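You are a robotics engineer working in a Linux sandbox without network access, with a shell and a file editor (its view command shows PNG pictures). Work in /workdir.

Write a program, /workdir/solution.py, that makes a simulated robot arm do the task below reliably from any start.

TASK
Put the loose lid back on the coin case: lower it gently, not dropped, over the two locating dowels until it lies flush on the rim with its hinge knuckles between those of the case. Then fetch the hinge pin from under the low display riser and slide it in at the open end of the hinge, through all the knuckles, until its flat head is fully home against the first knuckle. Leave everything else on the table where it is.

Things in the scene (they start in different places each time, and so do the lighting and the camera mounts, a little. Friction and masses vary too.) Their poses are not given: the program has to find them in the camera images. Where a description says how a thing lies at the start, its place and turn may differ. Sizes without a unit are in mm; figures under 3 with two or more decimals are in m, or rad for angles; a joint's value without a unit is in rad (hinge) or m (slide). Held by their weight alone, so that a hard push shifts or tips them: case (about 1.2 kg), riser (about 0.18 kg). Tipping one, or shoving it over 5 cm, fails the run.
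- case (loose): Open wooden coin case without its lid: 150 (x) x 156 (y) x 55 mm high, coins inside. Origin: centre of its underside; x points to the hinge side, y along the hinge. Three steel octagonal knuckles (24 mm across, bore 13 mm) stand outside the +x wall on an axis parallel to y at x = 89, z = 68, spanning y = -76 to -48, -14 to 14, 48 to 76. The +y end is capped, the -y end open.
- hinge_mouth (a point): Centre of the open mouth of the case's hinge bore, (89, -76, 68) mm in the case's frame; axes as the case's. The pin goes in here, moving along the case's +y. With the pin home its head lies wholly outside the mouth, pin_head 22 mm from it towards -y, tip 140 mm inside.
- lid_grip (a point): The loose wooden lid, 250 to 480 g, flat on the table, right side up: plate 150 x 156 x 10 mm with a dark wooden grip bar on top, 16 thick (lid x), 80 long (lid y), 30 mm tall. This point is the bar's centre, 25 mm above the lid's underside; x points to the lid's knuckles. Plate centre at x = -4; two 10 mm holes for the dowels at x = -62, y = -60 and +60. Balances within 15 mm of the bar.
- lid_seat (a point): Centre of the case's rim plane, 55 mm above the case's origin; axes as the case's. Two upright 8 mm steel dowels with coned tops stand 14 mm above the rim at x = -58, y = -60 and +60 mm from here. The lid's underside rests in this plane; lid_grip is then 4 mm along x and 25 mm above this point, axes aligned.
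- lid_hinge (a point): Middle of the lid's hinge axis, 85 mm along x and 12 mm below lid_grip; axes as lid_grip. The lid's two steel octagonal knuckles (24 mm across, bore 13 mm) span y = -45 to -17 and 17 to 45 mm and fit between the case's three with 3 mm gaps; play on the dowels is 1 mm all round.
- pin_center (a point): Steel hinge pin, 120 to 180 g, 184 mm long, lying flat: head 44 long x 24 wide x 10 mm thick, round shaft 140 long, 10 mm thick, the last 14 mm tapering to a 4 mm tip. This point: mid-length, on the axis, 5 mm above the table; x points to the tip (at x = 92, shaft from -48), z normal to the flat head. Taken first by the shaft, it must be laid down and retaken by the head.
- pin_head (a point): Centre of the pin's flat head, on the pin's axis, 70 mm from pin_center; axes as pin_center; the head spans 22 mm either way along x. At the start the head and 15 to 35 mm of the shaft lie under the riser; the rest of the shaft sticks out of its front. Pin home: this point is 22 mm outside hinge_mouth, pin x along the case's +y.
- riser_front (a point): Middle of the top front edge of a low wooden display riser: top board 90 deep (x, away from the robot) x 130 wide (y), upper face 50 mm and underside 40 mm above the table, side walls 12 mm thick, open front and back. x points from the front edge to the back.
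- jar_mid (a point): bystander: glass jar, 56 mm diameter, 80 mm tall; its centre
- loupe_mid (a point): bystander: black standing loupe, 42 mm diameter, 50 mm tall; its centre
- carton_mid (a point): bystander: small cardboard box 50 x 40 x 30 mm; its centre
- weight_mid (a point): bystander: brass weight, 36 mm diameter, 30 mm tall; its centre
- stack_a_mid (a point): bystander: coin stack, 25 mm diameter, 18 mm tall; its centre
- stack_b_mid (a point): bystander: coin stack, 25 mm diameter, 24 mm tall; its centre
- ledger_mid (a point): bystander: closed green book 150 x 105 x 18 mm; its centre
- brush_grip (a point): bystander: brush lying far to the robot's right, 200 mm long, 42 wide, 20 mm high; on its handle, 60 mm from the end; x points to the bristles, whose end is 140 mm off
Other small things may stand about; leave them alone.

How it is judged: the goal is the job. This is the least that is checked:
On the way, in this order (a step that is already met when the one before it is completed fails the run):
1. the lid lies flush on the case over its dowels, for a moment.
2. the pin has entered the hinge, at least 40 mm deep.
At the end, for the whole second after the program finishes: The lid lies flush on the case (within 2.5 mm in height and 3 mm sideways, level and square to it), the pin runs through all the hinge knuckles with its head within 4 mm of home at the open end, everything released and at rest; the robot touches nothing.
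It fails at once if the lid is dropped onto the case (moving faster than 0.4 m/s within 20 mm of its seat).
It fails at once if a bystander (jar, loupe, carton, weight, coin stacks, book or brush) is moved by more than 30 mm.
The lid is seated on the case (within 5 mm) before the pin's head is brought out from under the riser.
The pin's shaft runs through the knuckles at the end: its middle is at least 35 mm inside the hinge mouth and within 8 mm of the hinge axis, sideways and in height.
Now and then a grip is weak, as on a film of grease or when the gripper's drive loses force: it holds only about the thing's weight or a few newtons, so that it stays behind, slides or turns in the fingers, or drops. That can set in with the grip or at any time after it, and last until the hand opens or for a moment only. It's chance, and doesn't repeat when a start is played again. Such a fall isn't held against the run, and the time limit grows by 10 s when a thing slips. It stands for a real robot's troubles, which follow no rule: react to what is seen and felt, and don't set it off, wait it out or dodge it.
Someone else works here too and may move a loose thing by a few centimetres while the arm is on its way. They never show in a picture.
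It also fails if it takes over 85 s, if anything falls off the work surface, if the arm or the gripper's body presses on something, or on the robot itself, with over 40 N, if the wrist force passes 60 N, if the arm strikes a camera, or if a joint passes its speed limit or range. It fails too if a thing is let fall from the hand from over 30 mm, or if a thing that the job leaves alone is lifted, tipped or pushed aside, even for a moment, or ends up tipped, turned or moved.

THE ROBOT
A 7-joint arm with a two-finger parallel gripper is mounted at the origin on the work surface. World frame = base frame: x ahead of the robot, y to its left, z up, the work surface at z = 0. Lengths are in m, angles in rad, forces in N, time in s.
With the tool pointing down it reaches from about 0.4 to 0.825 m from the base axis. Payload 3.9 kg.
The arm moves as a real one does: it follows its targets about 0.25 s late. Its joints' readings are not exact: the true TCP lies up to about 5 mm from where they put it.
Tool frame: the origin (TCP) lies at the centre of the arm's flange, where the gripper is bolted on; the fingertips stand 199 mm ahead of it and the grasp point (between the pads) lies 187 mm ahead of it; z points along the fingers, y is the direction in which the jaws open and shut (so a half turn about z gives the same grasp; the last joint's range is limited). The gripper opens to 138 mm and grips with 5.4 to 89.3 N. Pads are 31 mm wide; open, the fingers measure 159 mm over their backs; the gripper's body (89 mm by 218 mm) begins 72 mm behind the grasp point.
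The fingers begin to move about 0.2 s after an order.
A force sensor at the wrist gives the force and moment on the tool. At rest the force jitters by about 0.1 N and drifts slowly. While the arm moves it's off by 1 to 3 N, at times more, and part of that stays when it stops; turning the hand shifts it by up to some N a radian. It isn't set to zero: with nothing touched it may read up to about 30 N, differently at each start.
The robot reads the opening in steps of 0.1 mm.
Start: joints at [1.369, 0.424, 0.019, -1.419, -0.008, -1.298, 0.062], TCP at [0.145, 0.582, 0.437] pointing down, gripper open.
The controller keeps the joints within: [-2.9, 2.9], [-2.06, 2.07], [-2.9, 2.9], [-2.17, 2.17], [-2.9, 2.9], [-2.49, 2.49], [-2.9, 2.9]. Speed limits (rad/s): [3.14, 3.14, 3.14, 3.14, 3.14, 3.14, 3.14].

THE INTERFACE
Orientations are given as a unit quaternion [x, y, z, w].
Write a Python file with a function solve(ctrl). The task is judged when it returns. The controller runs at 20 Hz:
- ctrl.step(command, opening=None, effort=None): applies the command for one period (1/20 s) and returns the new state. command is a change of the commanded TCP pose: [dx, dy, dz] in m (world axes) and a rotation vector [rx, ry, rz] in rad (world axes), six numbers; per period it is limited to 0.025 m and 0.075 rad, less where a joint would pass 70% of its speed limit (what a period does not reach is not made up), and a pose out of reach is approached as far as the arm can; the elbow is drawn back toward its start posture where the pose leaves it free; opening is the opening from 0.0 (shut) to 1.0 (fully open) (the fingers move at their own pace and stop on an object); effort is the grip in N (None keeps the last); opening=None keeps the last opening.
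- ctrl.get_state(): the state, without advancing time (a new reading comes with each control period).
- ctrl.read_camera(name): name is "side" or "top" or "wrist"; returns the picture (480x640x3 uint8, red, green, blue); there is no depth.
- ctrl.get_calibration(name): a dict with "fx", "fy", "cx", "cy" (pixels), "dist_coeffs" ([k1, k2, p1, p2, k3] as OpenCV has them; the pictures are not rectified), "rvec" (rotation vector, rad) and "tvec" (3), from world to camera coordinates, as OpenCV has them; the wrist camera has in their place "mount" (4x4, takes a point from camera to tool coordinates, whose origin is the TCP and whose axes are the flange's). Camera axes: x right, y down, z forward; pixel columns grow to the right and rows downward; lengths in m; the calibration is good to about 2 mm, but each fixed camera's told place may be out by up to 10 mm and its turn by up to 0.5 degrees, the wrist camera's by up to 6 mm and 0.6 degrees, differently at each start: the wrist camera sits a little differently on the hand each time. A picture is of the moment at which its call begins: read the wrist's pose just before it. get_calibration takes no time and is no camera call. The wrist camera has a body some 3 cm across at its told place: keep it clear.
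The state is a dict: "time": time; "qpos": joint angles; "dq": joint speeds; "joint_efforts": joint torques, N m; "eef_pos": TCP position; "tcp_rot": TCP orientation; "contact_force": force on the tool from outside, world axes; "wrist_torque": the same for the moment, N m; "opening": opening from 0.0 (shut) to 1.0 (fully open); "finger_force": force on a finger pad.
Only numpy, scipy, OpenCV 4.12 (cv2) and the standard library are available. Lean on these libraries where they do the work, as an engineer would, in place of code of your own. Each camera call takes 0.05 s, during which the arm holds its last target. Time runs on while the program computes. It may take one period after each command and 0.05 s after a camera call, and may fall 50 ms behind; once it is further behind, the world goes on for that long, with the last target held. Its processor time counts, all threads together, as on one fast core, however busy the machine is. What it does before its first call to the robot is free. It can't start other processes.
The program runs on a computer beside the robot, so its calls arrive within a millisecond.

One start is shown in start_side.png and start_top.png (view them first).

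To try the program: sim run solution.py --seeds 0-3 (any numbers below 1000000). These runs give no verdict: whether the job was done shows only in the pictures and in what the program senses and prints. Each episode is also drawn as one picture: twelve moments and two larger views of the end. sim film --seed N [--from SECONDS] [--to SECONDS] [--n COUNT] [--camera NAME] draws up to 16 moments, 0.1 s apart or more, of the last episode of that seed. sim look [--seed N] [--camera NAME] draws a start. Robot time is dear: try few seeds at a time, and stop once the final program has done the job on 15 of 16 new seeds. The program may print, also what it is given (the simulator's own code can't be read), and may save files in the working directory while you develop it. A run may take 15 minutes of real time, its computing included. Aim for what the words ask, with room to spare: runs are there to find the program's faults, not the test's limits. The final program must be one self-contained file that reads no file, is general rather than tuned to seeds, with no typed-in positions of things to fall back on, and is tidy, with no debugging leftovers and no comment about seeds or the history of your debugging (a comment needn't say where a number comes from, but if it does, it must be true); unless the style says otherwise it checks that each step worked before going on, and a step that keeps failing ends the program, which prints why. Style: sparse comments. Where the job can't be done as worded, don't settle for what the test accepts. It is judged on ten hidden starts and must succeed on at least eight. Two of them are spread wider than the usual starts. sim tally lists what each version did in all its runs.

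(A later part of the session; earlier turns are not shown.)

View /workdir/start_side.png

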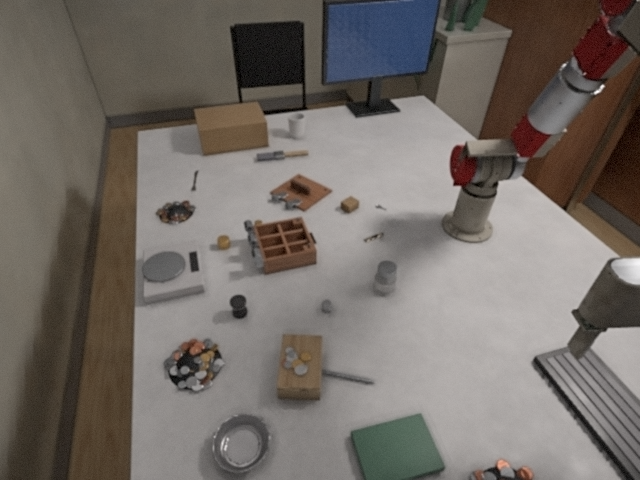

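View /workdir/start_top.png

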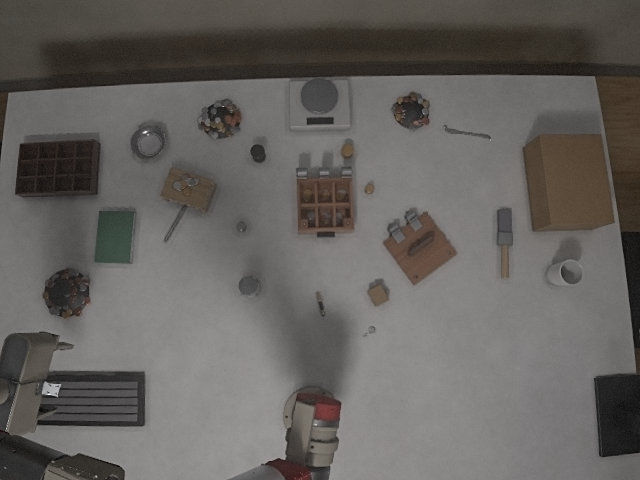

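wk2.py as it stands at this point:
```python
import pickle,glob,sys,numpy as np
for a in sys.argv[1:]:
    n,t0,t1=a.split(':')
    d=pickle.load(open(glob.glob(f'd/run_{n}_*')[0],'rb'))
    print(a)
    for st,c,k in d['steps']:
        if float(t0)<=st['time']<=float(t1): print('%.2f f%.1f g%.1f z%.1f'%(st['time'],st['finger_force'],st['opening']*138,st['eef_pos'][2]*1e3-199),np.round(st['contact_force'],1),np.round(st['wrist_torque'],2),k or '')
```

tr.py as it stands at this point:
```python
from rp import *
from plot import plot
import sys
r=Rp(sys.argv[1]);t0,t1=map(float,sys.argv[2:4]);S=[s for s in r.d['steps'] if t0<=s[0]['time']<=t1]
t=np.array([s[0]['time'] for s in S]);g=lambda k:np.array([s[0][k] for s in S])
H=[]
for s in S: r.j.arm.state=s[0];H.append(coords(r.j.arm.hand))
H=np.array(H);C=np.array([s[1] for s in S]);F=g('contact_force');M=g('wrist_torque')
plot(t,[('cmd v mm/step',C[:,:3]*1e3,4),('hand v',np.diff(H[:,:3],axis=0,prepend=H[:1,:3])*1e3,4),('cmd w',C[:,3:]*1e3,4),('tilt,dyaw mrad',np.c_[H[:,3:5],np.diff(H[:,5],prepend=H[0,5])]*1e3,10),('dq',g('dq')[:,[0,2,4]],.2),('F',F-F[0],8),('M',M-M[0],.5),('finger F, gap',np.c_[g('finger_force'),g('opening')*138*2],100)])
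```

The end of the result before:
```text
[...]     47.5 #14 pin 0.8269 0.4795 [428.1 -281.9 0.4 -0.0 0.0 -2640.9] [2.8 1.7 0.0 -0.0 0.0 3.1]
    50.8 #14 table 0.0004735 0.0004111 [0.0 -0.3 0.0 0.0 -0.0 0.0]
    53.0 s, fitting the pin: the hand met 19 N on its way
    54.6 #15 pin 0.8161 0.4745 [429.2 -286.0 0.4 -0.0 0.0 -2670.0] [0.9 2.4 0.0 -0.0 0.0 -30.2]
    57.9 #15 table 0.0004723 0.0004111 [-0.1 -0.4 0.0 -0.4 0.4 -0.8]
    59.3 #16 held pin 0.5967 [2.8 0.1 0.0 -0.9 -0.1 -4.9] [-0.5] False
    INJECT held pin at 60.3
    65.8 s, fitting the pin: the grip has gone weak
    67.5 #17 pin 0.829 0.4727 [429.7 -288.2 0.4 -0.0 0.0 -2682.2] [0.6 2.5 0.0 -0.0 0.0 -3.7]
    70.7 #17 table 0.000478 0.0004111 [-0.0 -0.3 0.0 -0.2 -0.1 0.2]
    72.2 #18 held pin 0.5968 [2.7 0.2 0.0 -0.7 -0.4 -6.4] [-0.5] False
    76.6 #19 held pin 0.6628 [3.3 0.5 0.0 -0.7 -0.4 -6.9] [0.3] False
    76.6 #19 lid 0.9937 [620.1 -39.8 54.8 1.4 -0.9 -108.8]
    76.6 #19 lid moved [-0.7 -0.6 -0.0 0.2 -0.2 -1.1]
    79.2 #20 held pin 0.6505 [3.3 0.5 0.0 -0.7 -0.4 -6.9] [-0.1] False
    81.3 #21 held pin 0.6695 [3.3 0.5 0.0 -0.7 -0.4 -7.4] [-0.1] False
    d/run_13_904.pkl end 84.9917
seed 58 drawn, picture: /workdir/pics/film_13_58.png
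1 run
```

```bash
cd /workdir && python3 wk2.py 13:50.3:53.2 | cut -c1-110; python3 wk2.py 13:60.2:66 | awk 'NR%3==0' | cut -c1-110
```

```bash
cd /workdir && sim film --seed 58 --from 59.5 --to 66.5 --n 16 --camera side; python3 - <<'EOF'
import pickle,glob,numpy as np
d=pickle.load(open(glob.glob('d/run_12_*')[0],'rb'))
S=[s for s,c,k in d['steps']]
q=np.array([s['qpos'] for s in S]); dq=np.array([s['dq'] for s in S]); p=np.array([s['eef_pos'] for s in S]); r=np.hypot(p[:,0],p[:,1])
i=r.argmax(); print(r[i],q[i].round(2)); i=abs(dq).max(1).argmax(); print(S[i]['time'],dq[i].round(2), q[i].round(2),r[i])
EOF
```

```text
13:50.3:53.2
50.33 f0.0 g44.0 z4.5 [ 7.7 17.  -6.2] [-0.69  0.26 -0.14] 
50.38 f0.0 g44.0 z3.9 [ 7.8 17.5 -6.1] [-0.7   0.25 -0.12] 
50.42 f0.0 g44.0 z3.4 [ 7.8 17.7 -6. ] [-0.71  0.25 -0.13] 
50.48 f0.0 g44.0 z2.9 [ 8.  17.8 -6.1] [-0.69  0.25 -0.13] 
50.52 f0.0 g44.0 z2.4 [ 7.6 17.9 -6.2] [-0.7   0.25 -0.11] 
50.58 f0.0 g44.0 z2.0 [ 7.6 18.1 -6.4] [-0.7   0.26 -0.13] 
50.62 f0.0 g44.0 z1.5 [ 7.6 17.7 -5.9] [-0.69  0.26 -0.13] 
50.67 f0.0 g44.0 z1.0 [ 7.7 17.6 -6.3] [-0.69  0.26 -0.14] 
50.73 f0.0 g44.0 z0.6 [ 8.  17.8 -6.4] [-0.69  0.26 -0.13] 
50.77 f2.8 g44.0 z0.5 [ 7.2 18.8 -1.5] [-0.61  0.21 -0.13] 
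50.83 f3.5 g44.0 z0.5 [ 6.5 19.1  1.3] [-0.49  0.53 -0.15] 
50.88 f5.1 g44.0 z0.4 [ 5.7 19.6  4.2] [-0.47  0.57 -0.17] 
50.92 f5.9 g44.0 z0.4 [ 5.4 19.8  5.7] [-0.42  0.63 -0.18] 
50.98 f6.2 g44.0 z0.4 [ 5.1 19.7  6.3] [-0.49  0.65 -0.2 ] {'opening': 0.0, 'effort': 80.0}
51.02 f6.7 g44.0 z0.4 [ 5.4 19.6  6.9] [-0.56  0.56 -0.16] 
51.08 f7.5 g44.0 z0.4 [ 5.1 19.7  8.5] [-0.54  0.59 -0.18] 
51.12 f8.4 g44.0 z0.4 [ 4.7 20.3 10.1] [-0.48  0.68 -0.17] 
51.17 f8.8 g38.2 z0.4 [ 7.8 17.9 10.6] [-0.74  0.32 -0.16] 
51.23 f6.6 g27.3 z0.4 [ 7.7 17.6  6.9] [-0.78  0.18 -0.21] 
51.27 f82.8 g23.5 z0.4 [ 8.6 18.   9.1] [-0.49  0.07 -0.12] 
51.33 f82.9 g23.5 z0.4 [ 7.6 17.5  9.5] [-0.67  0.26 -0.17] 
51.38 f82.7 g23.5 z0.4 [ 7.5 17.4  8.7] [-0.68  0.23 -0.18] 
51.42 f82.7 g23.5 z0.4 [ 7.5 17.4  8.3] [-0.68  0.23 -0.17] 
51.48 f83.0 g23.5 z0.4 [ 7.4 17.4  7.7] [-0.69  0.25 -0.18] 
51.52 f82.9 g23.5 z0.4 [ 7.7 17.2  6.7] [-0.73  0.2  -0.16] 
51.58 f82.1 g23.5 z0.4 [ 7.6 16.9  2.9] [-0.74  0.26 -0.15] 
51.62 f79.8 g23.5 z0.5 [ 7.9 16.8 -3.7] [-0.73  0.26 -0.13] 
51.67 f79.2 g23.5 z0.8 [  8.6  16.4 -10.1] [-0.76  0.07 -0.12] 
51.73 f79.2 g23.5 z2.7 [ 7.3 16.8 -9. ] [-0.68  0.17 -0.12] 
51.77 f79.2 g23.5 z5.8 [ 7.2 17.7 -7.2] [-0.65  0.23 -0.11] 
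51.83 f79.2 g23.5 z7.0 [ 6.7 18.2 -6.4] [-0.62  0.3  -0.12] 
51.88 f79.2 g23.5 z6.3 [ 7.6 17.9 -9.1] [-0.62  0.19 -0.12] 
51.92 f79.2 g23.5 z6.6 [ 7.2 18.4 -8.1] [-0.62  0.26 -0.11] 
51.98 f79.2 g23.5 z6.4 [ 7.1 17.8 -8.7] [-0.67  0.17 -0.13] 
52.02 f79.2 g23.5 z6.2 [ 8.2 16.7 -8.8] [-0.68  0.09 -0.1 ] 
52.08 f79.2 g23.5 z6.5 [ 7.8 16.9 -7.3] [-0.72  0.11 -0.11] 
52.12 f79.2 g23.5 z5.9 [ 7.5 17.9 -9.1] [-0.63  0.21 -0.12] 
52.17 f79.2 g23.5 z6.1 [ 7.4 18.  -7.5] [-0.63  0.22 -0.13] 
52.23 f79.2 g23.5 z6.0 [ 7.5 17.7 -7.9] [-0.67  0.18 -0.11] 
52.27 f79.2 g23.5 z5.8 [ 7.5 17.8 -8.4] [-0.64  0.21 -0.12] 
52.33 f79.2 g23.5 z5.9 [ 7.7 17.2 -7.7] [-0.66  0.19 -0.13] 
52.38 f79.2 g23.5 z5.6 [ 7.7 17.3 -8.1] [-0.66  0.18 -0.12] 
52.42 f79.2 g23.5 z5.4 [ 7.6 17.3 -7.9] [-0.66  0.19 -0.11] 
52.48 f79.2 g23.5 z5.1 [ 7.4 17.5 -8.3] [-0.67  0.19 -0.12] 
52.52 f79.2 g23.5 z4.7 [ 7.7 17.7 -8.1] [-0.66  0.21 -0.11] 
52.58 f79.2 g23.5 z4.0 [ 7.5 17.9 -8.3] [-0.67  0.18 -0.11] 
52.62 f79.2 g23.5 z3.4 [ 7.  17.7 -8.4] [-0.66  0.18 -0.12] 
52.67 f79.2 g23.5 z3.0 [ 7.5 17.8 -8.4] [-0.66  0.2  -0.12] 
52.73 f79.2 g23.5 z2.6 [ 7.4 17.8 -8.4] [-0.66  0.19 -0.12] {'opening': 0.3188405797101449, 'effort': 80.0}
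52.77 f79.2 g23.5 z2.3 [ 7.3 17.7 -8.3] [-0.66  0.19 -0.11] 
52.83 f79.2 g23.5 z2.1 [ 7.5 17.5 -8.3] [-0.67  0.18 -0.12] 
52.88 f79.2 g23.5 z2.0 [ 7.4 17.7 -8.5] [-0.67  0.19 -0.12] 
52.92 f0.0 g29.5 z2.0 [ 7.3 17.8 -6.7] [-0.68  0.25 -0.13] 
52.98 f0.0 g38.5 z2.0 [ 7.6 17.5 -6.6] [-0.72  0.24 -0.12] 
53.02 f0.0 g42.1 z1.8 [ 7.6 17.9 -6.7] [-0.68  0.26 -0.11] 
53.08 f0.0 g43.3 z1.7 [ 7.7 17.9 -6.7] [-0.68  0.26 -0.12] 
53.12 f0.0 g43.7 z1.7 [ 7.5 18.  -6.8] [-0.69  0.25 -0.13] 
53.17 f0.0 g43.9 z1.7 [ 8.2 17.7 -6.8] [-0.75  0.19 -0.12] 
60.28 f79.8 g23.5 z124.2 [ 7.5 16.8 -7.5] [-0.77  0.26 -0.17] 
60.43 f5.4 g24.1 z136.0 [ 7.9 16.3 -7.9] [-0.65  0.18 -0.21] {'effort': 5.4}
60.58 f5.4 g24.1 z140.8 [ 6.3 17.3 -8.1] [-0.64  0.13 -0.24] {'effort': 5.4}
60.73 f5.4 g24.1 z144.5 [ 6.6 18.5 -8.6] [-0.62  0.11 -0.25] {'effort': 5.4}
60.88 f5.4 g24.1 z153.0 [ 7.1 19.4 -7.9] [-0.54  0.04 -0.25] {'effort': 5.4}
61.03 f5.4 g24.1 z164.8 [ 7.6 17.6 -9.1] [-0.62  0.07 -0.25] {'effort': 5.4}
61.18 f5.4 g24.1 z177.6 [ 7.1 17.1 -8.5] [-0.6   0.06 -0.25] {'effort': 5.4}
61.33 f5.4 g24.1 z191.3 [ 7.4 19.4 -7.8] [-0.61  0.11 -0.22] {'effort': 5.4}
61.48 f5.4 g24.1 z199.9 [ 7.1 17.5 -7.4] [-0.66  0.12 -0.19] {'effort': 5.4}
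61.63 f5.4 g24.1 z195.4 [ 4.4 16.7 -8.3] [-0.58  0.3  -0.17] {'effort': 5.4}
61.78 f5.4 g24.1 z186.4 [ 7.  17.1 -9.1] [-0.68  0.19 -0.14] {'effort': 5.4}
61.93 f5.4 g24.1 z176.2 [ 7.  16.3 -7.8] [-0.69  0.32 -0.14] {'effort': 5.4}
62.08 f5.4 g24.1 z163.6 [ 8.4 16.9 -8.8] [-0.64  0.2  -0.12] {'effort': 5.4}
62.23 f5.4 g24.1 z155.9 [ 7.8 17.9 -8.9] [-0.67  0.2  -0.12] {'effort': 5.4}
62.38 f5.4 g24.1 z152.5 [ 7.4 17.4 -8.2] [-0.66  0.21 -0.12] {'effort': 5.4}
62.53 f5.4 g24.1 z149.6 [ 6.8 17.2 -8.3] [-0.7   0.26 -0.1 ] {'effort': 5.4}
62.68 f5.4 g24.1 z145.4 [ 8.  17.5 -7.6] [-0.66  0.22 -0.11] {'effort': 5.4}
62.83 f5.4 g24.1 z139.3 [ 8.1 17.  -8.5] [-0.67  0.22 -0.1 ] {'effort': 5.4}
62.98 f5.4 g24.1 z131.2 [ 7.2 18.3 -8.6] [-0.66  0.19 -0.11] {'effort': 5.4}
63.13 f5.4 g24.1 z121.7 [ 8.  17.8 -7.3] [-0.64  0.19 -0.11] {'effort': 5.4}
63.28 f5.4 g24.1 z110.4 [ 8.5 18.1 -8. ] [-0.66  0.19 -0.11] {'effort': 5.4}
63.43 f5.4 g24.1 z98.2 [ 7.5 17.6 -8.5] [-0.65  0.19 -0.11] {'effort': 5.4}
63.58 f5.4 g24.1 z85.1 [ 7.3 16.7 -8.4] [-0.66  0.18 -0.11] {'effort': 5.4}
63.73 f5.4 g24.1 z71.3 [ 7.8 17.5 -8.4] [-0.64  0.18 -0.12] {'effort': 5.4}
63.88 f5.4 g24.1 z58.1 [ 8.7 17.3 -8.5] [-0.67  0.18 -0.11] {'effort': 5.4}
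64.03 f5.4 g24.1 z47.3 [ 8.6 17.5 -8. ] [-0.63  0.19 -0.13] {'effort': 5.4}
64.18 f5.4 g24.1 z39.6 [ 7.4 17.7 -8.2] [-0.64  0.2  -0.1 ] {'effort': 5.4}
64.33 f5.4 g24.1 z35.1 [ 7.1 17.2 -8.3] [-0.64  0.19 -0.11] {'effort': 5.4}
64.48 f5.4 g24.1 z31.1 [ 7.4 17.9 -8.5] [-0.65  0.2  -0.11] {'effort': 5.4}
64.63 f5.4 g24.1 z24.0 [ 8.7 16.9 -7.9] [-0.67  0.21 -0.11] {'effort': 5.4}
64.78 f5.4 g24.1 z17.2 [ 7.4 17.4 -8.1] [-0.66  0.18 -0.12] {'effort': 5.4}
64.93 f5.4 g24.1 z13.4 [ 7.6 17.7 -8.3] [-0.66  0.19 -0.11] {'effort': 5.4}
65.08 f5.4 g24.1 z10.4 [ 7.8 17.7 -8.3] [-0.69  0.19 -0.12] {'effort': 5.4}
65.23 f5.4 g24.1 z7.4 [ 7.8 17.  -8.1] [-0.66  0.21 -0.11] {'effort': 5.4}
65.38 f5.4 g24.1 z4.5 [ 7.7 17.3 -8.5] [-0.66  0.19 -0.11] {'effort': 5.4}
65.53 f5.4 g24.1 z2.8 [ 8.1 17.3 -7. ] [-0.7   0.31 -0.12] {'effort': 5.4}
65.68 f80.0 g23.5 z2.2 [ 8.2 17.5 -5.8] [-0.74  0.37 -0.12] 
65.83 f0.0 g38.5 z1.9 [ 7.7 17.5 -6.3] [-0.68  0.27 -0.12] 
65.98 f0.0 g43.7 z1.8 [ 7.6 17.6 -6.2] [-0.69  0.25 -0.11]
```

```text
picture: /workdir/pics/part_1_58.png
0.7784109292232659 [-0.44  0.9  -0.04 -0.99  0.03 -1.24 -1.98]
6.5917 [ 0.12  0.07 -0.13  0.2   0.08 -0.16  1.3 ] [ 0.17  0.52 -0.38 -1.49  0.21 -1.18  0.34] 0.5840349681525829
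```

View /workdir/pics/part_1_58.png

View /workdir/pics/film_14_25.png

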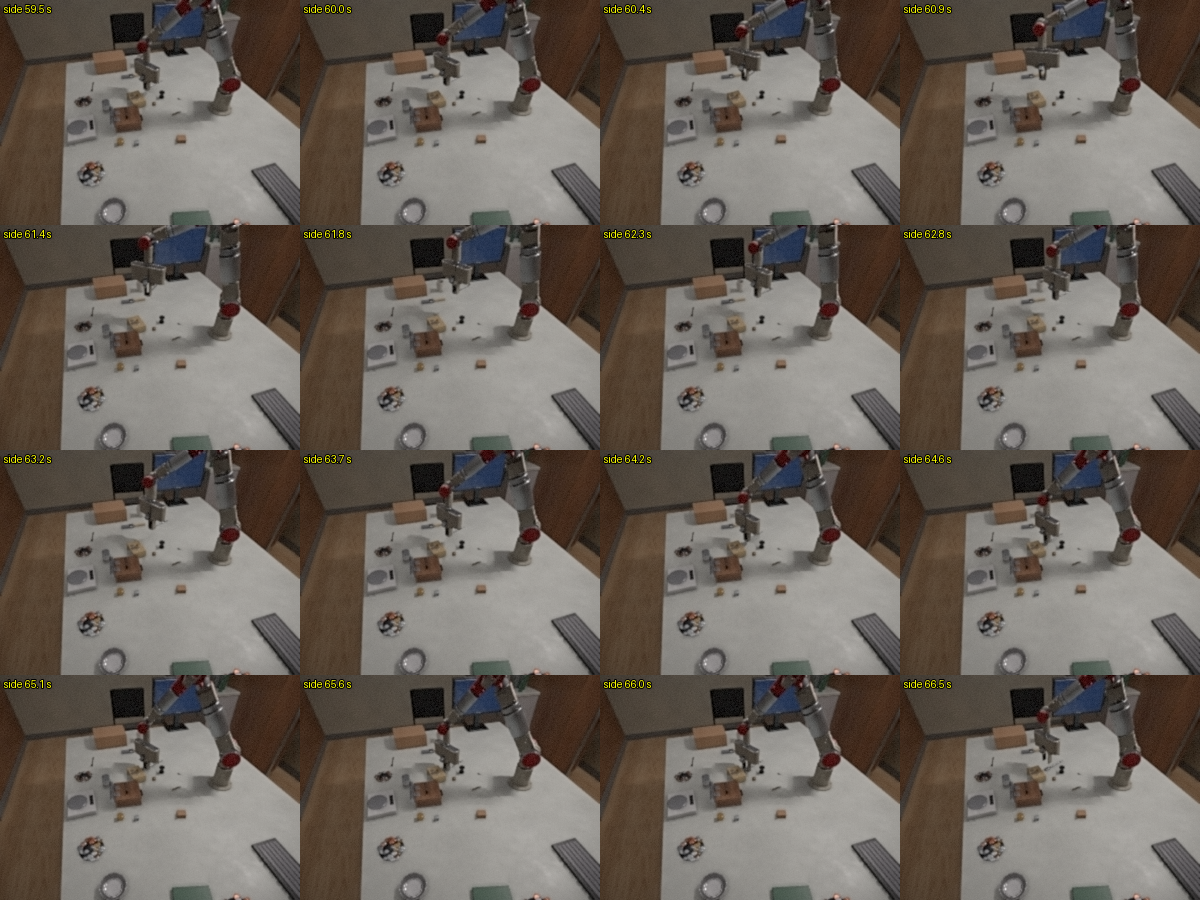

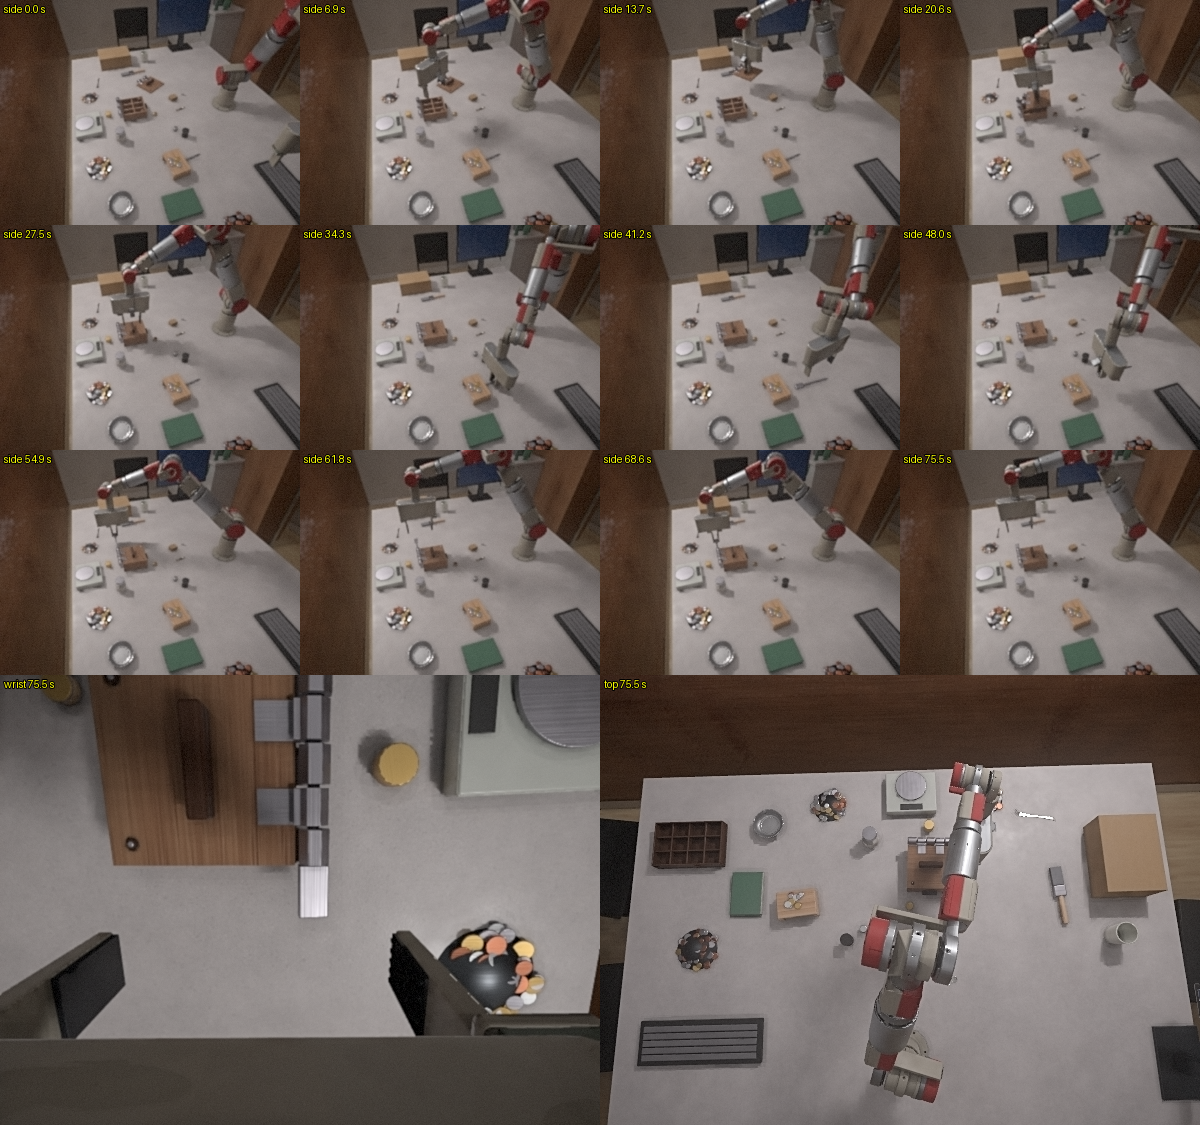

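```bash
cd /workdir && python3 - <<'EOF'
import pickle,glob,numpy as np
np.set_printoptions(linewidth=200,suppress=True)
for n in (12,13,9,10,11):
    d=pickle.load(open(glob.glob(f'd/run_{n}_*')[0],'rb'))
    S=[s for s,c,k in d['steps']]
    q=np.array([s['qpos'] for s in S]); dq=np.array([s['dq'] for s in S]); t=np.array([s['time'] for s in S])
    v=np.diff(q,axis=0)/np.diff(t)[:,None]
    print(n,'dq',abs(dq).max(0).round(2),'fd',abs(v).max(0).round(2), t[abs(v[:,6]).argmax()])
    j=abs(dq[1:,6]-v[:,6]); i=np.argsort(-j)[:4]; print('   ',[(round(t[k],2),round(dq[k+1,6],2),round(v[k,6],2)) for k in i])
EOF
python3 tr.py 12 45.5 47
```

```text
12 dq [0.84 0.39 0.3  0.51 0.14 0.55 1.3 ] fd [0.85 0.39 0.3  0.51 0.14 0.56 1.3 ] 6.5417
    [(np.float64(35.62), np.float64(0.71), np.float64(-0.22)), (np.float64(35.52), np.float64(0.42), np.float64(0.16)), (np.float64(46.18), np.float64(-0.09), np.float64(0.1)), (np.float64(35.67), np.float64(0.01), np.float64(0.13))]
13 dq [0.8  0.36 0.34 0.46 0.26 0.54 1.71] fd [0.8  0.35 0.32 0.47 0.21 0.53 1.7 ] 34.9
    [(np.float64(71.09), np.float64(-0.17), np.float64(0.15)), (np.float64(58.23), np.float64(-0.12), np.float64(0.18)), (np.float64(14.0), np.float64(0.08), np.float64(0.33)), (np.float64(60.63), np.float64(-0.48), np.float64(-0.64))]
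9 dq [0.78 0.34 0.27 0.47 0.15 0.56 1.89] fd [0.78 0.34 0.27 0.47 0.13 0.51 1.89] 24.0917
    [(np.float64(30.29), np.float64(0.41), np.float64(-0.19)), (np.float64(30.19), np.float64(0.12), np.float64(-0.03)), (np.float64(24.19), np.float64(1.7), np.float64(1.82)), (np.float64(24.39), np.float64(1.23), np.float64(1.35))]
10 dq [0.9  0.46 0.55 0.63 0.25 0.59 2.02] fd [0.9  0.46 0.55 0.63 0.25 0.55 2.02] 22.1
    [(np.float64(51.25), np.float64(0.04), np.float64(-0.07)), (np.float64(28.93), np.float64(0.2), np.float64(0.3)), (np.float64(28.38), np.float64(0.07), np.float64(-0.03)), (np.float64(38.35), np.float64(0.18), np.float64(0.08))]
11 dq [0.77 0.35 0.26 0.51 0.21 0.58 1.28] fd [0.77 0.36 0.26 0.51 0.18 0.52 1.28] 4.1917
    [(np.float64(27.7), np.float64(0.49), np.float64(-0.25)), (np.float64(27.6), np.float64(-0.19), np.float64(0.11)), (np.float64(27.75), np.float64(-0.01), np.float64(0.15)), (np.float64(46.55), np.float64(0.16), np.float64(0.04))]
```

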